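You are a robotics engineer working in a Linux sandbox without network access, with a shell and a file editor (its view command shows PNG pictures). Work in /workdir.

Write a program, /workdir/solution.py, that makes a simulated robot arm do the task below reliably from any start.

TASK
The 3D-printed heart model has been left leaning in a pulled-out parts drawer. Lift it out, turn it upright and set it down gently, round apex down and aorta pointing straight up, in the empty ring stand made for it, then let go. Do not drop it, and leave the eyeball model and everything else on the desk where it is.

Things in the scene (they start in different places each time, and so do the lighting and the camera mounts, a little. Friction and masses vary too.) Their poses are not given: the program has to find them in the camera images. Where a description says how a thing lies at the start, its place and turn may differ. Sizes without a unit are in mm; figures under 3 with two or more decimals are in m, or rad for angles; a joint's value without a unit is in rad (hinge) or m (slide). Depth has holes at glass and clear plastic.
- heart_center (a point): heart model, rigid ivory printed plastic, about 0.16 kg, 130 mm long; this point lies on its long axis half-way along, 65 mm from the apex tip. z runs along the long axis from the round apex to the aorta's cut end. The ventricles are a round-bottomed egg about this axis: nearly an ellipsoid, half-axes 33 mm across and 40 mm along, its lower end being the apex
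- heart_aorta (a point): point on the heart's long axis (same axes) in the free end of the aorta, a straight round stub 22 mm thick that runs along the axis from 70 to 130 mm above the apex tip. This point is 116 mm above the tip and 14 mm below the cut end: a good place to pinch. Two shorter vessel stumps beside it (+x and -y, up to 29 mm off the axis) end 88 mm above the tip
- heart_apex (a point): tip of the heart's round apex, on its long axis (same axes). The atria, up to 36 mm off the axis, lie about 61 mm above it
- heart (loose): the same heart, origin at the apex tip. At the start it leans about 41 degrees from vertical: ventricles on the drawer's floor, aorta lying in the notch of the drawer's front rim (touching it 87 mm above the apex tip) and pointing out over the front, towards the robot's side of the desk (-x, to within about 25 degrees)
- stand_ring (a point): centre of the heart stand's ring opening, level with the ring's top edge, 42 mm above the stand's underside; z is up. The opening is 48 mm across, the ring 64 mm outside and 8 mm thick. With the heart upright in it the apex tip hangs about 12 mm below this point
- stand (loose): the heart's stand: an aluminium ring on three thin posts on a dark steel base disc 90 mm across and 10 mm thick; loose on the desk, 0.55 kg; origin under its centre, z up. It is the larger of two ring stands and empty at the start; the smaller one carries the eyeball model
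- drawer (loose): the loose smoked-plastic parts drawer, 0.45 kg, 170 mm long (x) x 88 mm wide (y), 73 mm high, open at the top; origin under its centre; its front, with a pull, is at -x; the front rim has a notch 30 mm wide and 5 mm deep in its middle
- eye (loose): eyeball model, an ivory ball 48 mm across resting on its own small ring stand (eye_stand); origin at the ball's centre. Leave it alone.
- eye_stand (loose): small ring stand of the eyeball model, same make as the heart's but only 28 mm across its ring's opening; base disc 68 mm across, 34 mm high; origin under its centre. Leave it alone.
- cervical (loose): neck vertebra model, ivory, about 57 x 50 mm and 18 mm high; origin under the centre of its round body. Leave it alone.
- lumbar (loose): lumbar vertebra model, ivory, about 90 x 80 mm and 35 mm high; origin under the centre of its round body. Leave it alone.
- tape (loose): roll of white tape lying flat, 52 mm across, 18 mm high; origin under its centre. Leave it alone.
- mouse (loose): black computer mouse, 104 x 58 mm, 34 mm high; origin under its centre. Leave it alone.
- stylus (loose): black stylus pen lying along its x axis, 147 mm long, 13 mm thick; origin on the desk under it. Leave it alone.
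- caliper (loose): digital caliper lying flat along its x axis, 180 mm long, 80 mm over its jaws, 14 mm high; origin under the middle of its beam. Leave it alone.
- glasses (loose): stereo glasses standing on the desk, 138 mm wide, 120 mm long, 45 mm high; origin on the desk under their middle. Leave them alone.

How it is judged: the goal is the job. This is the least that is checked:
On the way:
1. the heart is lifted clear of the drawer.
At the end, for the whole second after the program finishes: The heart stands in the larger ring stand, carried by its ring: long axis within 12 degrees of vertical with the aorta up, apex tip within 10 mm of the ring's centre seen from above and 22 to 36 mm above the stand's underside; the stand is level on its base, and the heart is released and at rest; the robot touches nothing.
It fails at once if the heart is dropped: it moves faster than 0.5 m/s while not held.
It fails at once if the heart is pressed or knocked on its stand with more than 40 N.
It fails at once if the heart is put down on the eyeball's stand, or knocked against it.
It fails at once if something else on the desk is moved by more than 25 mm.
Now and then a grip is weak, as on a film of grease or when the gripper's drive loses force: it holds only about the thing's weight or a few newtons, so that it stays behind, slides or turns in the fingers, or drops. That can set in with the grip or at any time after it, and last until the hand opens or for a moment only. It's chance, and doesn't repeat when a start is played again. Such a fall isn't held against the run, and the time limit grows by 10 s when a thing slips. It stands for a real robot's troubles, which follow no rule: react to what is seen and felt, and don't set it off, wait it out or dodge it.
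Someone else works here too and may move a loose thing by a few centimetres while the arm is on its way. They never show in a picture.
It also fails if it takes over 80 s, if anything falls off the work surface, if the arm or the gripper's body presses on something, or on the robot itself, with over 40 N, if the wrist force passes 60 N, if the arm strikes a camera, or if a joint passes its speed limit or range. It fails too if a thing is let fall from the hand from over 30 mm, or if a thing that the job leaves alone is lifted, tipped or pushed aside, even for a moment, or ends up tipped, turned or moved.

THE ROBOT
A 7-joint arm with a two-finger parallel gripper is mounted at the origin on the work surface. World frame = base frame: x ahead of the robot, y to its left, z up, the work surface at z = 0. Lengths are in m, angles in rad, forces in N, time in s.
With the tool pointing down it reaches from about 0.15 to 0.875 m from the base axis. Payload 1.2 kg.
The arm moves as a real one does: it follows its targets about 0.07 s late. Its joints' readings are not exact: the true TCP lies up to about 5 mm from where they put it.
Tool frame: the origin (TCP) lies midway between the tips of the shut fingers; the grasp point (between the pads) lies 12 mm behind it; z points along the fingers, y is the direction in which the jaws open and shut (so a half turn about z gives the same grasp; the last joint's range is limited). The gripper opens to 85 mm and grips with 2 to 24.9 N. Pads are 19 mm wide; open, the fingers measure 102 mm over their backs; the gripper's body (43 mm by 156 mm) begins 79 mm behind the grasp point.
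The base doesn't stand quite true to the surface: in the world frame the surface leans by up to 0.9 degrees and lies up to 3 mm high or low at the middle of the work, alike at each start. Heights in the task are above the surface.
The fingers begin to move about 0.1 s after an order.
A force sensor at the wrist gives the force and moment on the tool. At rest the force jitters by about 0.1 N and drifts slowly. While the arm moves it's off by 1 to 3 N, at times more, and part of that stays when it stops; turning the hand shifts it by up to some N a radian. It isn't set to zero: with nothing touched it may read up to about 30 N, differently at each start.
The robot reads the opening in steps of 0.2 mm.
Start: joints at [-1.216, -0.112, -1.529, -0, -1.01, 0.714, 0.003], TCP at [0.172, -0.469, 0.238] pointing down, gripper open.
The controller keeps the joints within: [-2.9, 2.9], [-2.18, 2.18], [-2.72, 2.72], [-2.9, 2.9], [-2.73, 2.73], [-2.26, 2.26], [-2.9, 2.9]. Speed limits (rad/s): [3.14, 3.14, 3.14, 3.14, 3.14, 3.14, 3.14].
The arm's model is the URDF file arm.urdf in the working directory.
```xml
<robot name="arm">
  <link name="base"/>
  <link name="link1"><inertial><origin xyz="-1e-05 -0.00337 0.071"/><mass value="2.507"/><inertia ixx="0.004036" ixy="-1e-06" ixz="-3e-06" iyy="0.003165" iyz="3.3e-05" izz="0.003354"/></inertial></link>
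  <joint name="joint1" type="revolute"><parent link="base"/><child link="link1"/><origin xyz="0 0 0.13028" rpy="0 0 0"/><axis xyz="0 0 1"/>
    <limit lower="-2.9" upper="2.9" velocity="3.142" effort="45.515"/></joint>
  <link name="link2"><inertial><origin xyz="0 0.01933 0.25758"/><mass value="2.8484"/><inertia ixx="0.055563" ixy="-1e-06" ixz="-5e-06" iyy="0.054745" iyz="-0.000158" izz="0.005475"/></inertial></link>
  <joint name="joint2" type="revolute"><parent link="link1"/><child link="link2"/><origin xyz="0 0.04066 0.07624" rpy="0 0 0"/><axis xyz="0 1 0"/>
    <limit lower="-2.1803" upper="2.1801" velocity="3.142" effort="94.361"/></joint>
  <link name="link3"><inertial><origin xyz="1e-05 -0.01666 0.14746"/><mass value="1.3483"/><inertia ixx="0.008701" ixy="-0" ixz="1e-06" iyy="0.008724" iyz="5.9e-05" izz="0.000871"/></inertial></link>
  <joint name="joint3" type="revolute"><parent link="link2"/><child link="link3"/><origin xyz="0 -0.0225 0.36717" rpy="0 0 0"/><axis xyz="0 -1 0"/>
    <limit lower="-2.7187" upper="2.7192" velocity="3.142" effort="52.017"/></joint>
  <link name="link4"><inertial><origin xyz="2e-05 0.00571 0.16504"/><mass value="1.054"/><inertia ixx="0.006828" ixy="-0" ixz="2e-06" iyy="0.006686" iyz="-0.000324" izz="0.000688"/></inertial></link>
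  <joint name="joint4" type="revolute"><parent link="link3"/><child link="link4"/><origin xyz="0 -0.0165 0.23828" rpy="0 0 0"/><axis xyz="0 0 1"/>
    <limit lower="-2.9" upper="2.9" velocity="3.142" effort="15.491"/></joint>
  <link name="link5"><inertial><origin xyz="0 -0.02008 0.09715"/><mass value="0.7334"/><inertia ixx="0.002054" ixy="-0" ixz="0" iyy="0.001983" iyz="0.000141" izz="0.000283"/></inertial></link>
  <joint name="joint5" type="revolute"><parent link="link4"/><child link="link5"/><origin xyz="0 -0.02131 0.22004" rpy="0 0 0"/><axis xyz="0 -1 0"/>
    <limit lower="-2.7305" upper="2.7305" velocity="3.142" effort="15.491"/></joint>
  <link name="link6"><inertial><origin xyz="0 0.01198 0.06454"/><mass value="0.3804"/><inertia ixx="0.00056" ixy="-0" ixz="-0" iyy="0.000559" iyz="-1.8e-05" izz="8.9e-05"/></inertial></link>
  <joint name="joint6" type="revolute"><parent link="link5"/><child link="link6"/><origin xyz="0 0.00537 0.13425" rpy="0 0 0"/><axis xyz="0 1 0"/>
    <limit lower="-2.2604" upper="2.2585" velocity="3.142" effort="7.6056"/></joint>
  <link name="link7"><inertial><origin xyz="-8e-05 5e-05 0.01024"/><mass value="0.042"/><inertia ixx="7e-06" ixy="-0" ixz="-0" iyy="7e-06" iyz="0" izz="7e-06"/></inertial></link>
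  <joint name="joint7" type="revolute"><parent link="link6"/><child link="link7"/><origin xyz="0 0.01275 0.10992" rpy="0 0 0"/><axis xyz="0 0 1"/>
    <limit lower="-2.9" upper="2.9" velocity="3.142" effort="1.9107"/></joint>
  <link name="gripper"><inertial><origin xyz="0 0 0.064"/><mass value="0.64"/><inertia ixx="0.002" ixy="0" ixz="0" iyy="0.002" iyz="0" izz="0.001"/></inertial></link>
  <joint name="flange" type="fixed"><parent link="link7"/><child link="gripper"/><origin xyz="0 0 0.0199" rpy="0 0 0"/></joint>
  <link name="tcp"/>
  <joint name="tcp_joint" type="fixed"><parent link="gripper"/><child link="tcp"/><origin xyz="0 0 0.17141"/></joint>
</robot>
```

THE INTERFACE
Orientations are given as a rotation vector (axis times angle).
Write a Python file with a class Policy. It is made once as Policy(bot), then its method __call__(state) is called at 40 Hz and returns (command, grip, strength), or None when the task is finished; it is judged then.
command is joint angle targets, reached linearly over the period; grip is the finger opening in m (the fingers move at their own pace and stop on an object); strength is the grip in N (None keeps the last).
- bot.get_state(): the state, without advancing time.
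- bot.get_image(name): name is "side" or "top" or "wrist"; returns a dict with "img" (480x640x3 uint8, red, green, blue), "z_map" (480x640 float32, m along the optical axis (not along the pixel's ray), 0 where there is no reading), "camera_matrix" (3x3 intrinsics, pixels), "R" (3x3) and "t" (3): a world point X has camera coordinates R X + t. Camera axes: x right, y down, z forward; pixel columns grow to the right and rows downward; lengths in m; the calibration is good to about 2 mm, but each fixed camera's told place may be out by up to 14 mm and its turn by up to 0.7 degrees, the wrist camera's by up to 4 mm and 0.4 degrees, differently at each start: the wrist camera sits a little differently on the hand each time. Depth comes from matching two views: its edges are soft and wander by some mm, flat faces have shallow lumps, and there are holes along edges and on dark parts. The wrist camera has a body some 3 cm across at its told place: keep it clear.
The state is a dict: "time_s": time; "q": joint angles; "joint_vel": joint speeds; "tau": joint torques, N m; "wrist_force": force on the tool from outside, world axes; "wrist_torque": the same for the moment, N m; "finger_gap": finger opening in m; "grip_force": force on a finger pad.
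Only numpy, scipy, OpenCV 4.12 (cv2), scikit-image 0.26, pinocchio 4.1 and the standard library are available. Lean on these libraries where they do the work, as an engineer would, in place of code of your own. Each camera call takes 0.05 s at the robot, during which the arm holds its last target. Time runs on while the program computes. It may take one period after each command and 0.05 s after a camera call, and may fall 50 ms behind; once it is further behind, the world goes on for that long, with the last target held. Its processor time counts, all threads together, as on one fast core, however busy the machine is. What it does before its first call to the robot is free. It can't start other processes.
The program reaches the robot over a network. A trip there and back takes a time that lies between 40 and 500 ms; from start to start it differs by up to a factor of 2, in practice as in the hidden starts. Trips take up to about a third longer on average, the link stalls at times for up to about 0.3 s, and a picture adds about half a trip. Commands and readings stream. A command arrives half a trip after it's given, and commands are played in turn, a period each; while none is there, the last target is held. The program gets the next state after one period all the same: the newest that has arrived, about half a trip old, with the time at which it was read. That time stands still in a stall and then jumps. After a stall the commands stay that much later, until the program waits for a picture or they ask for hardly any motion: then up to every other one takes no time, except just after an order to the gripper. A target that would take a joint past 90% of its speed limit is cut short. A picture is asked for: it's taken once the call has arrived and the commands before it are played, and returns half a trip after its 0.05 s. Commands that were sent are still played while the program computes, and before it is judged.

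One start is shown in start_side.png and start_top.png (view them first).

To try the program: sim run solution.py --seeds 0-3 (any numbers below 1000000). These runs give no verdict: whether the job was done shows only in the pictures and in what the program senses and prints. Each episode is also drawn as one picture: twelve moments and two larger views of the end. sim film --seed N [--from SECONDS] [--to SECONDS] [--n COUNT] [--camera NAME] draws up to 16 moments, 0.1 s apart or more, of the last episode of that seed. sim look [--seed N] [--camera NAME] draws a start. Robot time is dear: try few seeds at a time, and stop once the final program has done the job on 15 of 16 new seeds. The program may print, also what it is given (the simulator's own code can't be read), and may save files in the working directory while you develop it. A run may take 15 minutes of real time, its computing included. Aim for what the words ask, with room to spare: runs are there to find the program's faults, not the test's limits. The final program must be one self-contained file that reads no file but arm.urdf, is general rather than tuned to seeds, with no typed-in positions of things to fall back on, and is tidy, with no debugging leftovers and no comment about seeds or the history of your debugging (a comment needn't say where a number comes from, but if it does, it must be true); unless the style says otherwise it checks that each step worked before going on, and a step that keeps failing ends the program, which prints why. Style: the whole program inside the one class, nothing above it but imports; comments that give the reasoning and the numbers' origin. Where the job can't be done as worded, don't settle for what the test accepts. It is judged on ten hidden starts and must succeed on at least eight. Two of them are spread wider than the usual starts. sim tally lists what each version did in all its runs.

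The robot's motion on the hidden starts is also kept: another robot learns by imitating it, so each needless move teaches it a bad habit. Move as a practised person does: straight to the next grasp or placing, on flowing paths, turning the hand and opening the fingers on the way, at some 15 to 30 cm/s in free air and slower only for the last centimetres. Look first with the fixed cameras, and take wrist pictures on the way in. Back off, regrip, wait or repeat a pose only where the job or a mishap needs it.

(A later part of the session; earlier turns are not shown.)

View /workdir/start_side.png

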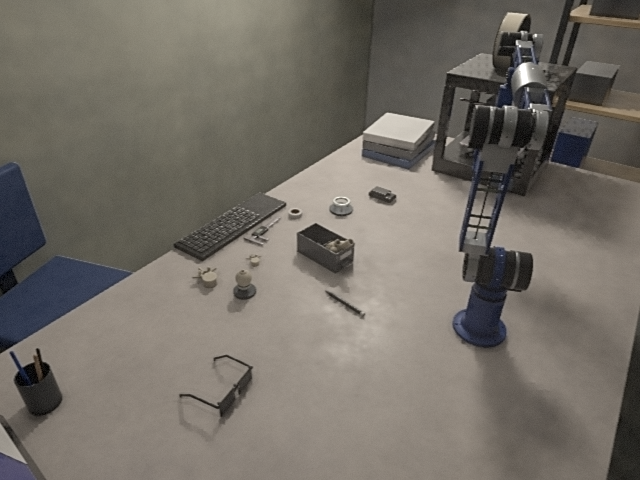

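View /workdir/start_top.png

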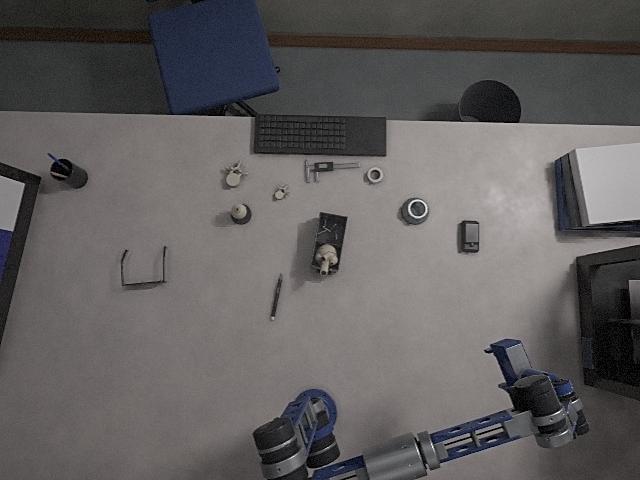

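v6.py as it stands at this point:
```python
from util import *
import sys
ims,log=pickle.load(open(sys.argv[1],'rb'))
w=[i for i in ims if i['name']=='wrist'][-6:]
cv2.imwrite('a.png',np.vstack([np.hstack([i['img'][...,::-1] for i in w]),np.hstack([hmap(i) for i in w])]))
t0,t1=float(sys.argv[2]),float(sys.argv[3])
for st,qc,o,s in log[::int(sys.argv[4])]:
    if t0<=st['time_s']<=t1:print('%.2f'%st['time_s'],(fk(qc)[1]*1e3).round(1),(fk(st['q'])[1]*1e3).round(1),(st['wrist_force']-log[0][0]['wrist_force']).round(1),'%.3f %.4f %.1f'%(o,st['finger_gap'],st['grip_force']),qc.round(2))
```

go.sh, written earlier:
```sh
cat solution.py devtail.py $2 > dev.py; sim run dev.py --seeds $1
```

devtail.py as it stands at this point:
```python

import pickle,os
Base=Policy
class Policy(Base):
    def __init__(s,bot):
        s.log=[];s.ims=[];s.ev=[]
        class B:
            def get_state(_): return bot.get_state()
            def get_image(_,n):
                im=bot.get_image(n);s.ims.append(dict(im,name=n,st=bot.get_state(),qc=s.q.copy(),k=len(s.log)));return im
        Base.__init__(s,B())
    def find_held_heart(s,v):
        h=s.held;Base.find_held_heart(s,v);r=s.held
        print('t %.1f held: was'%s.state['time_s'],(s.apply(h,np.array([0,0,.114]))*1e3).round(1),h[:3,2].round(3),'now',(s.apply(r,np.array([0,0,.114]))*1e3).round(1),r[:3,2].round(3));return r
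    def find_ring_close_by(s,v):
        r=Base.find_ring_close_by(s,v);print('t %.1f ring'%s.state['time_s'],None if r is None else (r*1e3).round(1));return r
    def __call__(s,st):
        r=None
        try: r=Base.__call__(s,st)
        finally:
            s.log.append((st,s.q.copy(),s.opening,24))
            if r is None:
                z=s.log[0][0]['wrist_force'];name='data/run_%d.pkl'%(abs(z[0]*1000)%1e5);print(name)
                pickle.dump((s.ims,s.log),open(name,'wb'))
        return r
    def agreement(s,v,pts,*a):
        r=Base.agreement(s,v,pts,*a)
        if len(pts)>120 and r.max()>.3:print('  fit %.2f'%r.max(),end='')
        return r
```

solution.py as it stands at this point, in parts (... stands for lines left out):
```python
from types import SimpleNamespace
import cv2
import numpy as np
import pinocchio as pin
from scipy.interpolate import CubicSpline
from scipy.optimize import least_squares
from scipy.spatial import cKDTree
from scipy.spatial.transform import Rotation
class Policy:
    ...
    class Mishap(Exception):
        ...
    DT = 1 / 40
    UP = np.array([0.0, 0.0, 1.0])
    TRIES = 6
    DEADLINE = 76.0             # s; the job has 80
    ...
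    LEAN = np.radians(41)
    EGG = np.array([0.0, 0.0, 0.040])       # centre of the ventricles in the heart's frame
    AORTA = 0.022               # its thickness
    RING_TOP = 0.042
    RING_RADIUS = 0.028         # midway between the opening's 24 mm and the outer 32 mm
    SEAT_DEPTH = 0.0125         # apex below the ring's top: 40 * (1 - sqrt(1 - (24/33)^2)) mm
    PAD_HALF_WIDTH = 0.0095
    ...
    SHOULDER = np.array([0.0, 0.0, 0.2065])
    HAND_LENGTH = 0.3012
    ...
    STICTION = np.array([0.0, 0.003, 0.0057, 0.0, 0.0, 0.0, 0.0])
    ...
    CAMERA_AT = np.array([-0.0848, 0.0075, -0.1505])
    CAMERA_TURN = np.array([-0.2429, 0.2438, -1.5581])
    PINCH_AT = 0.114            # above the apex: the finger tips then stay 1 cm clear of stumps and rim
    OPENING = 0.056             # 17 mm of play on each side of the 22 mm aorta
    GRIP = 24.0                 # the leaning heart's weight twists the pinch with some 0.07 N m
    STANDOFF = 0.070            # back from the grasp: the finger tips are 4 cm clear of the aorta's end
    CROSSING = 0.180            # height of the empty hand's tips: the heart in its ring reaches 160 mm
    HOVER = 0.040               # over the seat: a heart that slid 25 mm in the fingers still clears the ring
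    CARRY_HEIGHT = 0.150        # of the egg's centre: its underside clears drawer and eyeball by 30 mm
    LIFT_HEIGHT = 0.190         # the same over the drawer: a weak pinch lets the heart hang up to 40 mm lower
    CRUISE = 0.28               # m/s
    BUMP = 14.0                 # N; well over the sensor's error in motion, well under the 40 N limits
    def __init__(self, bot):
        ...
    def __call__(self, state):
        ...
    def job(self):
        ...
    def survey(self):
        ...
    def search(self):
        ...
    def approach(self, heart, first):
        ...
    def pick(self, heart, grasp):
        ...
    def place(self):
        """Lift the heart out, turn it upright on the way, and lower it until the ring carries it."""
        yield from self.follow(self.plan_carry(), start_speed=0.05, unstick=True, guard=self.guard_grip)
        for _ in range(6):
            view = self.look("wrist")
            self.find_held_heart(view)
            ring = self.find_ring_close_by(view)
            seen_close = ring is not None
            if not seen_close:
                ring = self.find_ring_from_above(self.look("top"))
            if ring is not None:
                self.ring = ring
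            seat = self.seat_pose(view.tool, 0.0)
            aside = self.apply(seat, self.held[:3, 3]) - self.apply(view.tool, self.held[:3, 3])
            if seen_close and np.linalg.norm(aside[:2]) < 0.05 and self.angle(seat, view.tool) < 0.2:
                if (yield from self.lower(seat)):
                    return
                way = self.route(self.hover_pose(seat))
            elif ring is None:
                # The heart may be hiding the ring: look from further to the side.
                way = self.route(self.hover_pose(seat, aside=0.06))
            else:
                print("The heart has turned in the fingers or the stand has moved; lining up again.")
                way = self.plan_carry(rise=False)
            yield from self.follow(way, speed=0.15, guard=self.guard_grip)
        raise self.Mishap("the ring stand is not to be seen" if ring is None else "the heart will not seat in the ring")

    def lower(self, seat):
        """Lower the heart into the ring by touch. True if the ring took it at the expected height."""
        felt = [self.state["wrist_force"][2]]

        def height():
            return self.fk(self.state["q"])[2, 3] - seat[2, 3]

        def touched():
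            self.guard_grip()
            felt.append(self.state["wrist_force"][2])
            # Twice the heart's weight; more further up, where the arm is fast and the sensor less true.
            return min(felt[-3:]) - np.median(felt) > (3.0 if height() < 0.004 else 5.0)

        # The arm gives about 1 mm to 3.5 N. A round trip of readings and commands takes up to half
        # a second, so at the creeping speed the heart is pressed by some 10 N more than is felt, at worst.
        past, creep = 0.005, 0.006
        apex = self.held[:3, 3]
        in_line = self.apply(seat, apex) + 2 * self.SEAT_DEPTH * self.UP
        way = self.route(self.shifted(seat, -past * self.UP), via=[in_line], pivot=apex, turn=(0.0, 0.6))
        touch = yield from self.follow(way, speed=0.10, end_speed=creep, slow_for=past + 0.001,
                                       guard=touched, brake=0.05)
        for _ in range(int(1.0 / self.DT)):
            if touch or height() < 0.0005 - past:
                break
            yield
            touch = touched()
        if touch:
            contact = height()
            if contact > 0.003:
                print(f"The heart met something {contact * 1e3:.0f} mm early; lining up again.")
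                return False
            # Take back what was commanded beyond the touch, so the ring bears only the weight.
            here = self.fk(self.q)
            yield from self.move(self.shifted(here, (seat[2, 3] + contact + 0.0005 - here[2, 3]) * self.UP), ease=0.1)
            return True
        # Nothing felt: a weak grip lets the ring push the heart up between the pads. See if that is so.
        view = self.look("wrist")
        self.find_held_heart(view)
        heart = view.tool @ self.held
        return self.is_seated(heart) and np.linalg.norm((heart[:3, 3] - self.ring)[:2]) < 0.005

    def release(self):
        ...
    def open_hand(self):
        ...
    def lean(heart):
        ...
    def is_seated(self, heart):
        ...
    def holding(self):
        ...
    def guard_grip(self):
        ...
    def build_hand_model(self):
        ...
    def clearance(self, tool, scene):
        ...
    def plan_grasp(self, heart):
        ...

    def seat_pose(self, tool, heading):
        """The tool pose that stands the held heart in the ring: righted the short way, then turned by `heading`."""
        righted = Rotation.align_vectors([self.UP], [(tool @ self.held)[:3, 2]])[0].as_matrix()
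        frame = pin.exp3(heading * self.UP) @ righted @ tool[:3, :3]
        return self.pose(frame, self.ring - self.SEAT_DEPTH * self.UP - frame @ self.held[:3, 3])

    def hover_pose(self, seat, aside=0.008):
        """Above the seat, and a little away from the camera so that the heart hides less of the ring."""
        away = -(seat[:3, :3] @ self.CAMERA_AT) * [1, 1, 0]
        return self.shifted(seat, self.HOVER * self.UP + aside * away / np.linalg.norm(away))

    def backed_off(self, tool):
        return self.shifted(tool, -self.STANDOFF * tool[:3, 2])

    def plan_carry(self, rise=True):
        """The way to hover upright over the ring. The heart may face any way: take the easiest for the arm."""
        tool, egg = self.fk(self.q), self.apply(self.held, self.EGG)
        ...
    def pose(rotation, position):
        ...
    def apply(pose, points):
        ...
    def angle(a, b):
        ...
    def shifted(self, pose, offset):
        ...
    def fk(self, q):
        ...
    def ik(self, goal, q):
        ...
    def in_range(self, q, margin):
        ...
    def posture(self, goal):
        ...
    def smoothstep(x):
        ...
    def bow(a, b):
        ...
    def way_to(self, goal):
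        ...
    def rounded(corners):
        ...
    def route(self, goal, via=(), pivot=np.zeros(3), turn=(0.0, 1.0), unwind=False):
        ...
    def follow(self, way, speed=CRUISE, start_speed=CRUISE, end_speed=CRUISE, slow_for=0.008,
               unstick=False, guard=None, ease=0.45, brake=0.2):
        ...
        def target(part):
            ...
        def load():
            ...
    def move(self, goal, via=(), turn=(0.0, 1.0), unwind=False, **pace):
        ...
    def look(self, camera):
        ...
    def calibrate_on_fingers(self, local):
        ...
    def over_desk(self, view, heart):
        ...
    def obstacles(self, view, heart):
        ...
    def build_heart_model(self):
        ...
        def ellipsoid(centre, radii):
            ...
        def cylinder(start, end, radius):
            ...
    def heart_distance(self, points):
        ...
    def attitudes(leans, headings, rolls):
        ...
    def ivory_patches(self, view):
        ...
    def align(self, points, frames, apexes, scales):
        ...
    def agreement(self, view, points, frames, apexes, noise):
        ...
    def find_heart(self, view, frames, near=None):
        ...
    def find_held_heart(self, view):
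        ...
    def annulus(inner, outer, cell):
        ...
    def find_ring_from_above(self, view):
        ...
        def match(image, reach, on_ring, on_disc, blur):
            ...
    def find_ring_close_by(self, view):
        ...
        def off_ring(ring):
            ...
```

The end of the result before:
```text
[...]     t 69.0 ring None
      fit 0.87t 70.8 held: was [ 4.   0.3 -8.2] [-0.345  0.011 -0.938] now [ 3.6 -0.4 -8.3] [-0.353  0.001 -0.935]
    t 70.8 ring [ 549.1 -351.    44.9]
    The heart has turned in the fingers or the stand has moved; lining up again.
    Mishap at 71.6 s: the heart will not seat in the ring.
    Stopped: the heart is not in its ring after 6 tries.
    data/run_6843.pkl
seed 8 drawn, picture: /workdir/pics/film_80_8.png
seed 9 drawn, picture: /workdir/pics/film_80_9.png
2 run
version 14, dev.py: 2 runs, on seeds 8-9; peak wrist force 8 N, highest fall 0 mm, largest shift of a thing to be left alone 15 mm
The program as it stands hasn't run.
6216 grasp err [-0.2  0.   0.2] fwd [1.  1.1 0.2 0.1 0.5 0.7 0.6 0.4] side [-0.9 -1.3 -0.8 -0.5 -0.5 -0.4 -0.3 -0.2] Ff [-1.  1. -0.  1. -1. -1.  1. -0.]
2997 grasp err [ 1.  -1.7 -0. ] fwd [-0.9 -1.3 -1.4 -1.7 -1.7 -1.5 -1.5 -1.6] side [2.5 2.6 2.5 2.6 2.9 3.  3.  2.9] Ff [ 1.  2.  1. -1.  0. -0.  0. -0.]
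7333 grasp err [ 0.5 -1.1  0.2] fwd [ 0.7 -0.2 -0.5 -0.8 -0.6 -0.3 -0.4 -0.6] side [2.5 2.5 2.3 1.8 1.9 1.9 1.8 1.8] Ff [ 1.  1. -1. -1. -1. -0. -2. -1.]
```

```bash
cd /workdir; sim film --seed 8 --from 6.7 --to 8.2 --n 16 --camera wrist;  sim film --seed 9 --from 6.0 --to 7.5 --n 16 --camera wrist; python v6.py data/run_278.pkl 6.4 8.4 3 | cut -c1-90; python - <<'E'
import cv2,glob,os,numpy as np
f=sorted(glob.glob('/workdir/pics/part_*'),key=os.path.getmtime)[-2:]
cv2.imwrite('/workdir/a.png',cv2.resize(np.vstack([cv2.imread(x) for x in f]),None,fx=1.15,fy=1.15))
E
```

View /workdir/a.png

```text
picture: /workdir/pics/part_2_8.png
picture: /workdir/pics/part_3_9.png
6.43 [417. 317.  85.] [416.2 318.5  85.1] [0.7 0.2 0.4] 0.000 0.0313 0.0 [ 0.89 -0.22 -2.0
6.50 [417. 317.  85.] [416.2 318.3  85.1] [ 0.9 -0.3  0.2] 0.000 0.0227 0.0 [ 0.89 -0.22 -
6.58 [417.1 317.2  85.3] [416.1 318.3  85.1] [ 0.8 -0.1 -0.1] 0.000 0.0215 24.0 [ 0.89 -0.
6.65 [417.6 317.8  87.2] [416.2 318.3  85.1] [ 0.6 -0.3  0. ] 0.000 0.0215 24.0 [ 0.89 -0.
6.72 [418.5 318.9  90.9] [416.2 318.3  85.1] [ 0.6 -0.   0.2] 0.000 0.0215 24.0 [ 0.89 -0.
6.80 [418.8 319.4  94.5] [416.2 318.3  85.1] [ 0.6 -0.2  0.1] 0.000 0.0215 24.0 [ 0.89 -0.
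6.88 [418.7 319.2  98. ] [416.2 318.3  85.1] [ 0.7 -0.4  0.2] 0.000 0.0215 24.0 [ 0.89 -0.
6.95 [418.4 318.8 102.2] [416.2 318.3  85.1] [ 0.7 -0.3  0. ] 0.000 0.0215 24.0 [ 0.89 -0.
7.03 [418.1 318.4 107.7] [416.2 318.3  85.1] [ 0.7 -0.2  0.1] 0.000 0.0215 24.0 [ 0.9  -0.
7.10 [417.7 318.  115.4] [416.1 318.   85.7] [ 0.8  1.1 -1.3] 0.000 0.0219 2.0 [ 0.9  -0.2
7.17 [417.4 317.6 126.1] [416.3 317.6  88.8] [ 0.7 -0.1 -0.6] 0.000 0.0219 2.0 [ 0.9  -0.2
7.25 [417.2 317.3 140.4] [417.5 317.8  93.4] [ 1.1 -0.1 -2.9] 0.000 0.0219 2.0 [ 0.9  -0.2
7.33 [417.1 317.2 158. ] [418.4 316.3  98.4] [ 2.6 -0.1 -3.5] 0.000 0.0219 2.0 [ 0.9  -0.2
7.40 [417.1 317.1 177.1] [418.2 315.8 104.4] [-0.7  0.  -2.8] 0.000 0.0219 2.0 [ 0.9  -0.2
7.47 [417.4 316.4 196. ] [418.2 315.8 112.4] [ 0.5  1.4 -0. ] 0.000 0.0219 2.0 [ 0.89 -0.2
7.54 [418.  311.7 212.4] [418.  315.2 121.6] [ 2.2  0.  -0.6] 0.000 0.0219 2.0 [ 0.88 -0.2
7.62 [418.9 301.8 224.4] [417.6 315.6 137. ] [ 1.7  0.3 -3.6] 0.000 0.0219 2.0 [ 0.85 -0.2
7.70 [420.  287.3 230.8] [417.5 315.9 154.3] [ 0.4  1.  -2.2] 0.000 0.0219 2.0 [ 0.81 -0.3
7.78 [421.6 269.8 232.2] [417.2 316.2 173.6] [ 1.8  2.5 -1.1] 0.000 0.0219 2.0 [ 0.75 -0.3
7.85 [423.6 250.4 231.4] [416.  317.7 192.8] [ 0.3  1.4 -1.4] 0.000 0.0219 2.0 [ 0.68 -0.3
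7.92 [426.1 230.  230.7] [416.  317.2 210.4] [ 1.1 -0.1 -1.7] 0.000 0.0220 2.0 [ 0.61 -0.3
8.00 [428.9 209.3 229.9] [416.7 307.9 223.8] [0.  1.7 0.4] 0.000 0.0219 2.0 [ 0.53 -0.31 -
8.07 [432.  188.4 229.1] [418.2 294.4 231.7] [ 0.5  1.7 -1.6] 0.000 0.0219 2.0 [ 0.44 -0.2
8.15 [435.2 167.4 228.2] [419.4 277.  234.1] [-1.2 -0.9  0.2] 0.000 0.0219 2.0 [ 0.36 -0.2
8.22 [438.5 146.2 227.2] [421.1 257.4 233.1] [-1.7 -1.4 -0.9] 0.000 0.0219 2.0 [ 0.28 -0.2
8.30 [441.8 124.9 225.9] [423.5 236.8 231.9] [ 2.7  0.3 -0.7] 0.000 0.0219 2.0 [ 0.2  -0.2
8.38 [445.1 103.4 224.5] [426.5 215.9 232.3] [-0.4  0.1 -2.4] 0.000 0.0219 2.0 [ 0.13 -0.1
```

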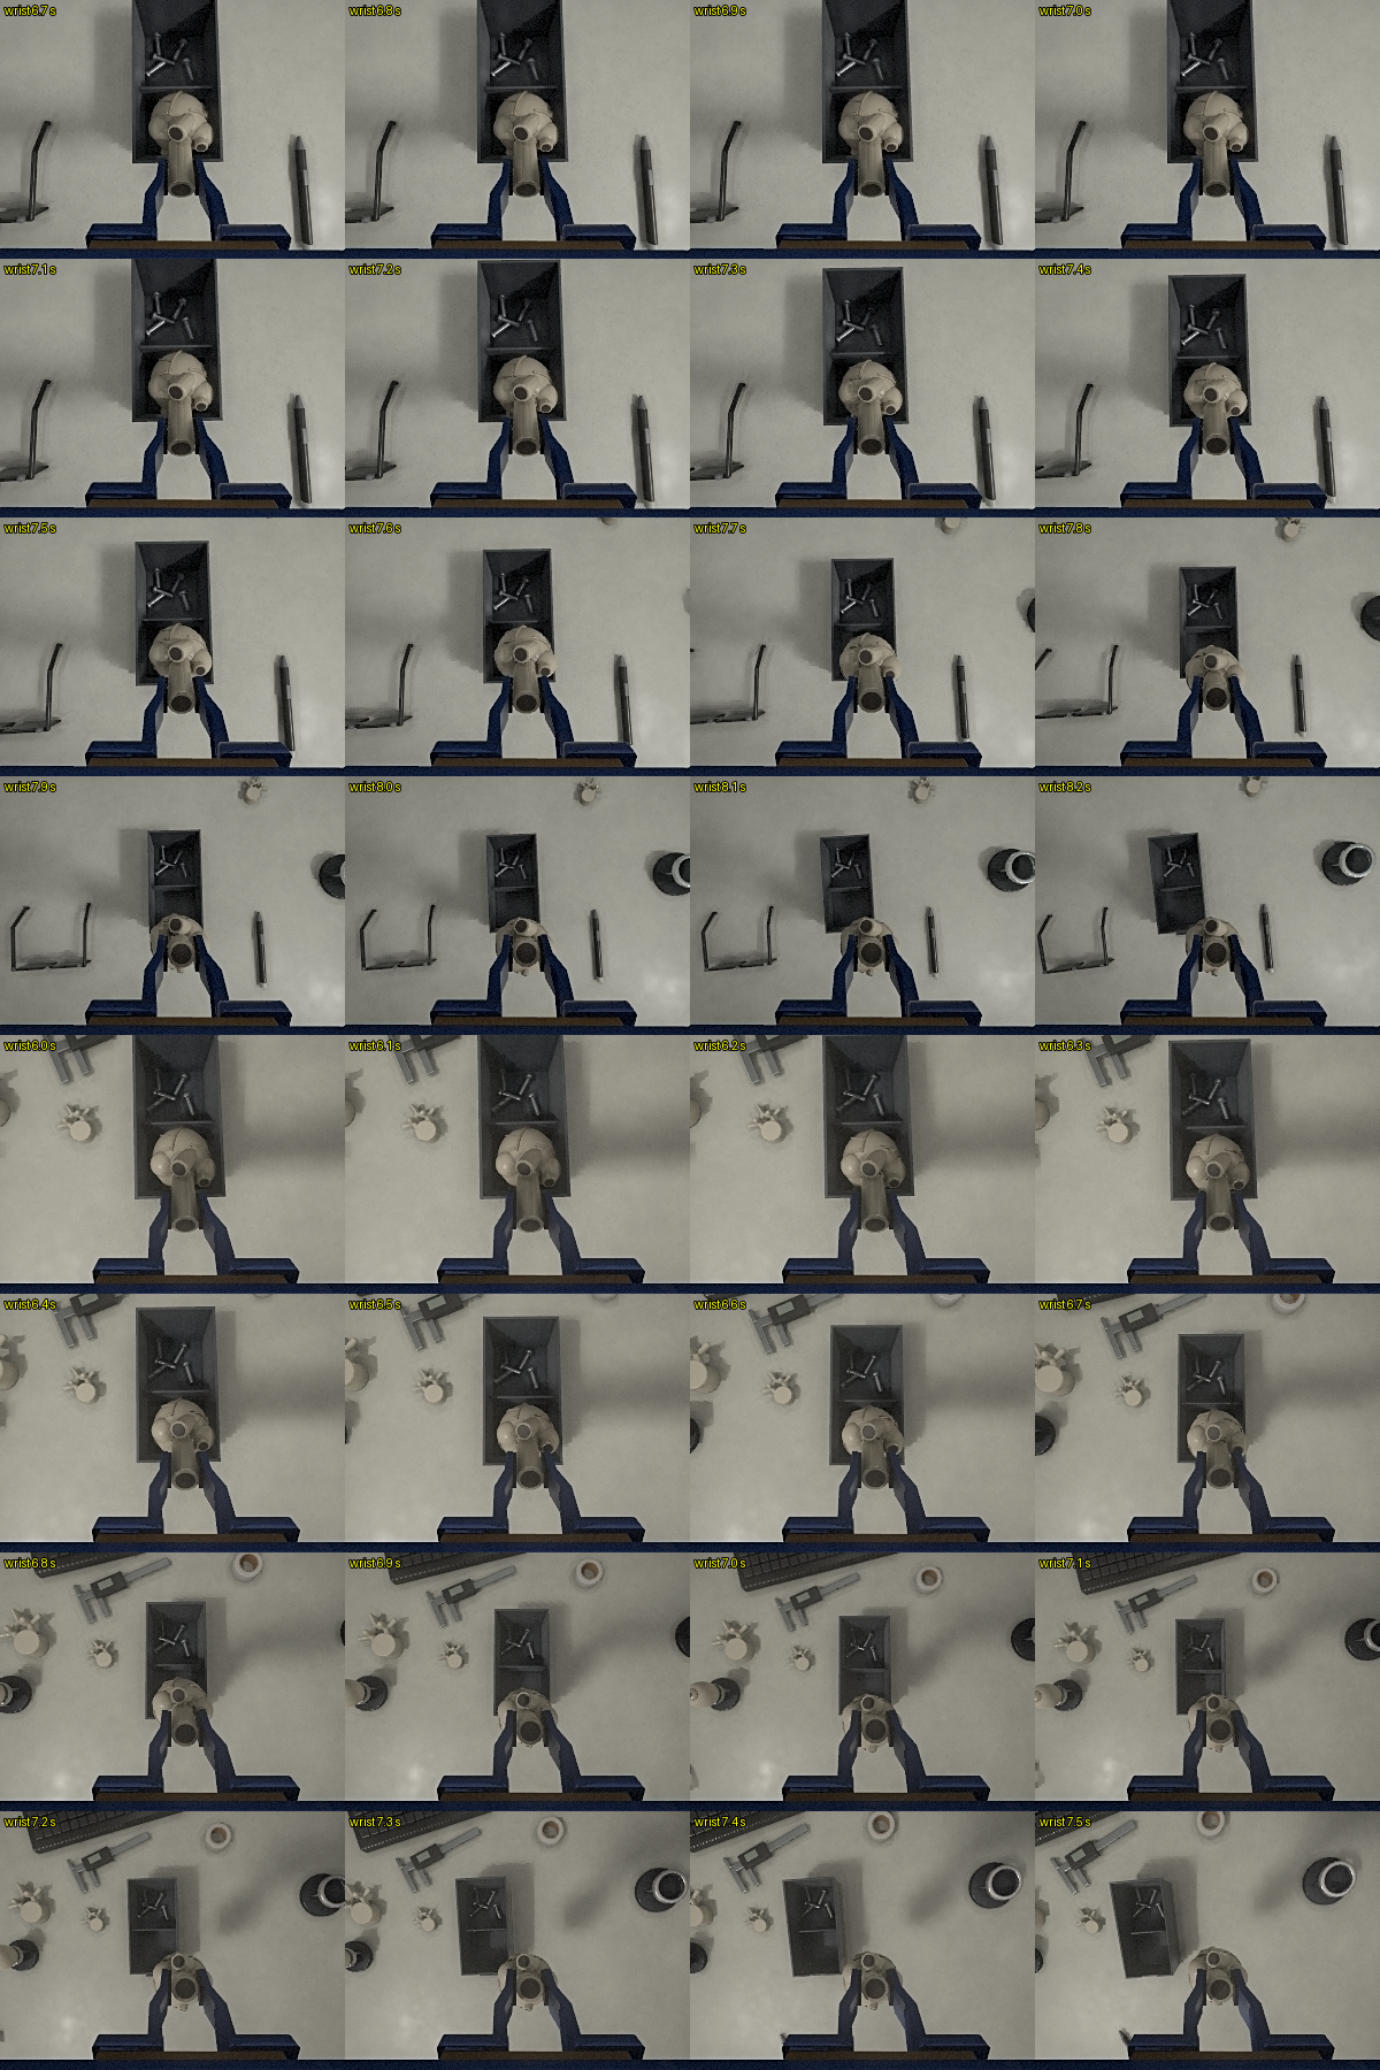

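```bash
cd /workdir; cat > edit6.py <<'E'
s=open('solution.py').read()
def between(a,b,new):
    global s
    i=s.index(a);j=s.index(b,i);s=s[:i]+new+s[j:]
def rep(a,b):
    global s
    assert s.count(a)==1,a
    s=s.replace(a,b)
between("    def hover_pose","    def backed_off",'''    def hover_pose(self, seat, further=0.0):
        """Above the seat, and far enough away from the camera's side that the heart does not hide the ring."""
        ahead = np.cross(seat[:3, 1], self.UP)
        ahead /= np.linalg.norm(ahead)
        camera, egg = (self.apply(seat, point) - self.ring + self.HOVER * self.UP
                       for point in (self.CAMERA_AT, self.apply(self.held, self.EGG)))
        # The line of sight to the ring's centre is to pass 8 mm outside the egg's 33 mm. That takes
        # under 1 cm with the planned grasp, and 4 to 5 cm if the heart has swung in the fingers.
        low = egg[2] / camera[2]
        aside = max(0.0, (0.041 - low * camera @ ahead) / (1 - low)) + further
        # Further aside also means higher, over whatever stands next to the ring.
        return self.shifted(seat, (self.HOVER + 0.6 * max(0.0, aside - 0.01)) * self.UP - aside * ahead)

''')
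rep('''            aside = self.apply(seat, self.held[:3, 3]) - self.apply(view.tool, self.held[:3, 3])
            if seen_close and np.linalg.norm(aside[:2]) < 0.05 and''','''            aside = self.apply(seat, self.held[:3, 3]) - self.apply(view.tool, self.held[:3, 3])
            if seen_close and np.linalg.norm(aside[:2]) < 0.11 and''')
rep("self.hover_pose(seat, aside=0.06)","self.hover_pose(seat, further=0.035)")
rep('''        in_line = self.apply(seat, apex) + 2 * self.SEAT_DEPTH * self.UP
''','''        # Be in line with the ring before the apex is near it, and cross high if it is far to go.
        above = self.apply(self.fk(self.q), apex) - self.apply(seat, apex)
        rise = max(2 * self.SEAT_DEPTH, min(0.6 * np.hypot(*above[:2]), above[2]))
        in_line = self.apply(seat, apex) + rise * self.UP
''')
rep("print(\"The heart has turned in the fingers or the stand has moved; lining up again.\")","print(\"The heart has turned in the fingers or the stand has moved far; lining up again.\")")
open('solution.py','w').write(s)
E
python edit6.py; awk 'length>120' solution.py; python kin.py; sed -i 's/pickle.dump((s.ims,s.log)/pickle.dump((s.ims[:8],s.log)/' devtail.py; sh go.sh 9,19 inj_weak.py; sh go.sh 20 inj_lie.py;  sh go.sh 21 inj_late.py; sim tally | tail -4
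```

```text
drawer {('ok', 20): 250} [ 8.0375 11.25  ] 1.6680264900075281 [[0.0031 0.0121]
 [0.0088 0.0174]]
lying {('ok', 35): 104, ('ok', 50): 90, ('ok', 62): 22, ('appr', "the way there leaves a joint's range"): 3, ('plan', 'the aorta cannot be reached as the heart lies'): 16, ('ok', 74): 12, ('appr', 'the arm cannot follow the way there'): 3} [ 7.6375 10.05  ] 1.8667436972890528 [[0.0022 0.013 ]
 [0.0204 0.0303]]
turned {('ok', 60): 118, ('ok', 9): 132} [ 9.225 12.7  ] 1.7435992485286667 [[0.0032 0.0128]
 [0.0044 0.0183]]
seed 9: ran (16.57 s, 0.07 s of it while the program computed)
  peaks (forces smoothed over 0.04 s; joint_speed as a share of its limit): {'wrist_N': 6.37, 'joint_speed': 0.51}; upsets: ['stand was moved 22 mm at 8.4 s']
  printed:
      fit 0.80  fit 0.78  fit 0.88t 8.9 held: was [  0.  -0. -12.] [ 0.342  0.    -0.94 ] now [ 3.5  0.7 -8.2] [-0.344  0.016 -0.939]
    t 8.9 ring [ 546.9 -351.6   43.3]
    The heart has turned in the fingers or the stand has moved far; lining up again.
      fit 0.88t 10.6 held: was [ 3.5  0.7 -8.2] [-0.344  0.016 -0.939] now [ 3.8  0.2 -8.3] [-0.347  0.009 -0.938]
    t 10.6 ring [ 544.4 -350.6   44.8]
      fit 0.65Done: the heart stands in its ring, 2.5 degrees from upright.
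    data/run_6843.pkl
seed 19: ran (18.56 s, 0.05 s of it while the program computed)
  peaks (forces smoothed over 0.04 s; joint_speed as a share of its limit): {'wrist_N': 7.64, 'joint_speed': 0.41}
  printed:
      fit 0.72  fit 0.56Mishap at 9.1 s: the wrist camera does not show the heart in the hand.
      fit 0.86t 11.1 held: was [ -0.   0. -12.] [ 0.342  0.    -0.94 ] now [ 2.4 -0.  -7.2] [-0.342 -0.001 -0.94 ]
    t 11.1 ring [449.5 330.   42.1]
    The heart has turned in the fingers or the stand has moved far; lining up again.
      fit 0.82t 12.6 held: was [ 2.4 -0.  -7.2] [-0.342 -0.001 -0.94 ] now [ 1.9  1.3 -7.5] [-0.366  0.024 -0.93 ]
    t 12.6 ring [446.5 330.2  42.2]
      fit 0.67Done: the heart stands in its ring, 3.3 degrees from upright.
    data/run_5587.pkl
seed 9 drawn, picture: /workdir/pics/film_82_9.png
seed 19 drawn, picture: /workdir/pics/film_82_19.png
2 run
seed 20: ran (26.11 s, 0.18 s of it while the program computed)
  peaks (forces smoothed over 0.04 s; joint_speed as a share of its limit): {'wrist_N': 4.64, 'joint_speed': 0.49}; upsets: ['stand was moved 26 mm at 2.7 s']
  printed:
      fit 0.69grasp: heart [0.468 0.251 0.009] lean 43 slant 20 tool lean 23 [0.398 0.271 0.082] room 0.0792
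      fit 0.75grasp: heart [0.475 0.268 0.011] lean 41 slant 20 tool lean 21 [0.407 0.285 0.086] room 0.0108
    lay 4 [ 0.38497475 -0.02834811  0.035     ] 1.5674590216130038
    Mishap at 13.5 s: injected.
      fit 0.74grasp: heart [0.383 0.001 0.042] lean 104 slant 50 tool lean 54 [ 0.383 -0.105  0.011] room 0.0044
      fit 0.80grasp: heart [0.384 0.001 0.043] lean 104 slant 50 tool lean 54 [ 0.384 -0.104  0.012] room 0.0045
      fit 0.79t 20.7 held: was [ 0. -0. -6.] [ 0.766 -0.    -0.643] now [-1.7 -0.1 -4.3] [ 0.764  0.003 -0.645]
    t 20.7 ring [499.9 111.1  44.2]
      fit 0.79Done: the heart stands in its ring, 0.9 degrees from upright.
    data/run_14650.pkl
seed 20 drawn, picture: /workdir/pics/film_83_20.png
1 run
seed 21: ran (17.45 s, 0.06 s of it while the program computed)
  peaks (forces smoothed over 0.04 s; joint_speed as a share of its limit): {'wrist_N': 17.34, 'joint_speed': 0.35}
  printed:
      fit 0.81  fit 0.83  fit 0.85t 9.9 held: was [  0.   0. -12.] [ 0.342  0.    -0.94 ] now [  0.2  -0.7 -11.9] [ 0.343 -0.006 -0.939]
    t 9.9 ring [ 496.8 -359.6   42.7]
    The heart met something 12 mm early; lining up again.
      fit 0.85t 12.1 held: was [  0.2  -0.7 -11.9] [ 0.343 -0.006 -0.939] now [  0.1  -0.4 -12. ] [ 0.34  -0.003 -0.94 ]
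    t 12.1 ring [ 497.4 -359.3   42.6]
      fit 0.83Done: the heart stands in its ring, 0.5 degrees from upright.
    data/run_8489.pkl
seed 21 drawn, picture: /workdir/pics/film_84_21.png
1 run
version 15, dev.py: 2 runs, on seeds 9,19; peak wrist force 8 N, highest fall 0 mm, largest shift of a thing to be left alone 24 mm
version 16, dev.py: 1 runs, on seeds 20; peak wrist force 5 N, highest fall 1 mm, largest shift of a thing to be left alone 3 mm
version 17, dev.py: 1 runs, on seeds 21; peak wrist force 17 N, highest fall 0 mm, largest shift of a thing to be left alone 0 mm
The program as it stands hasn't run.
```

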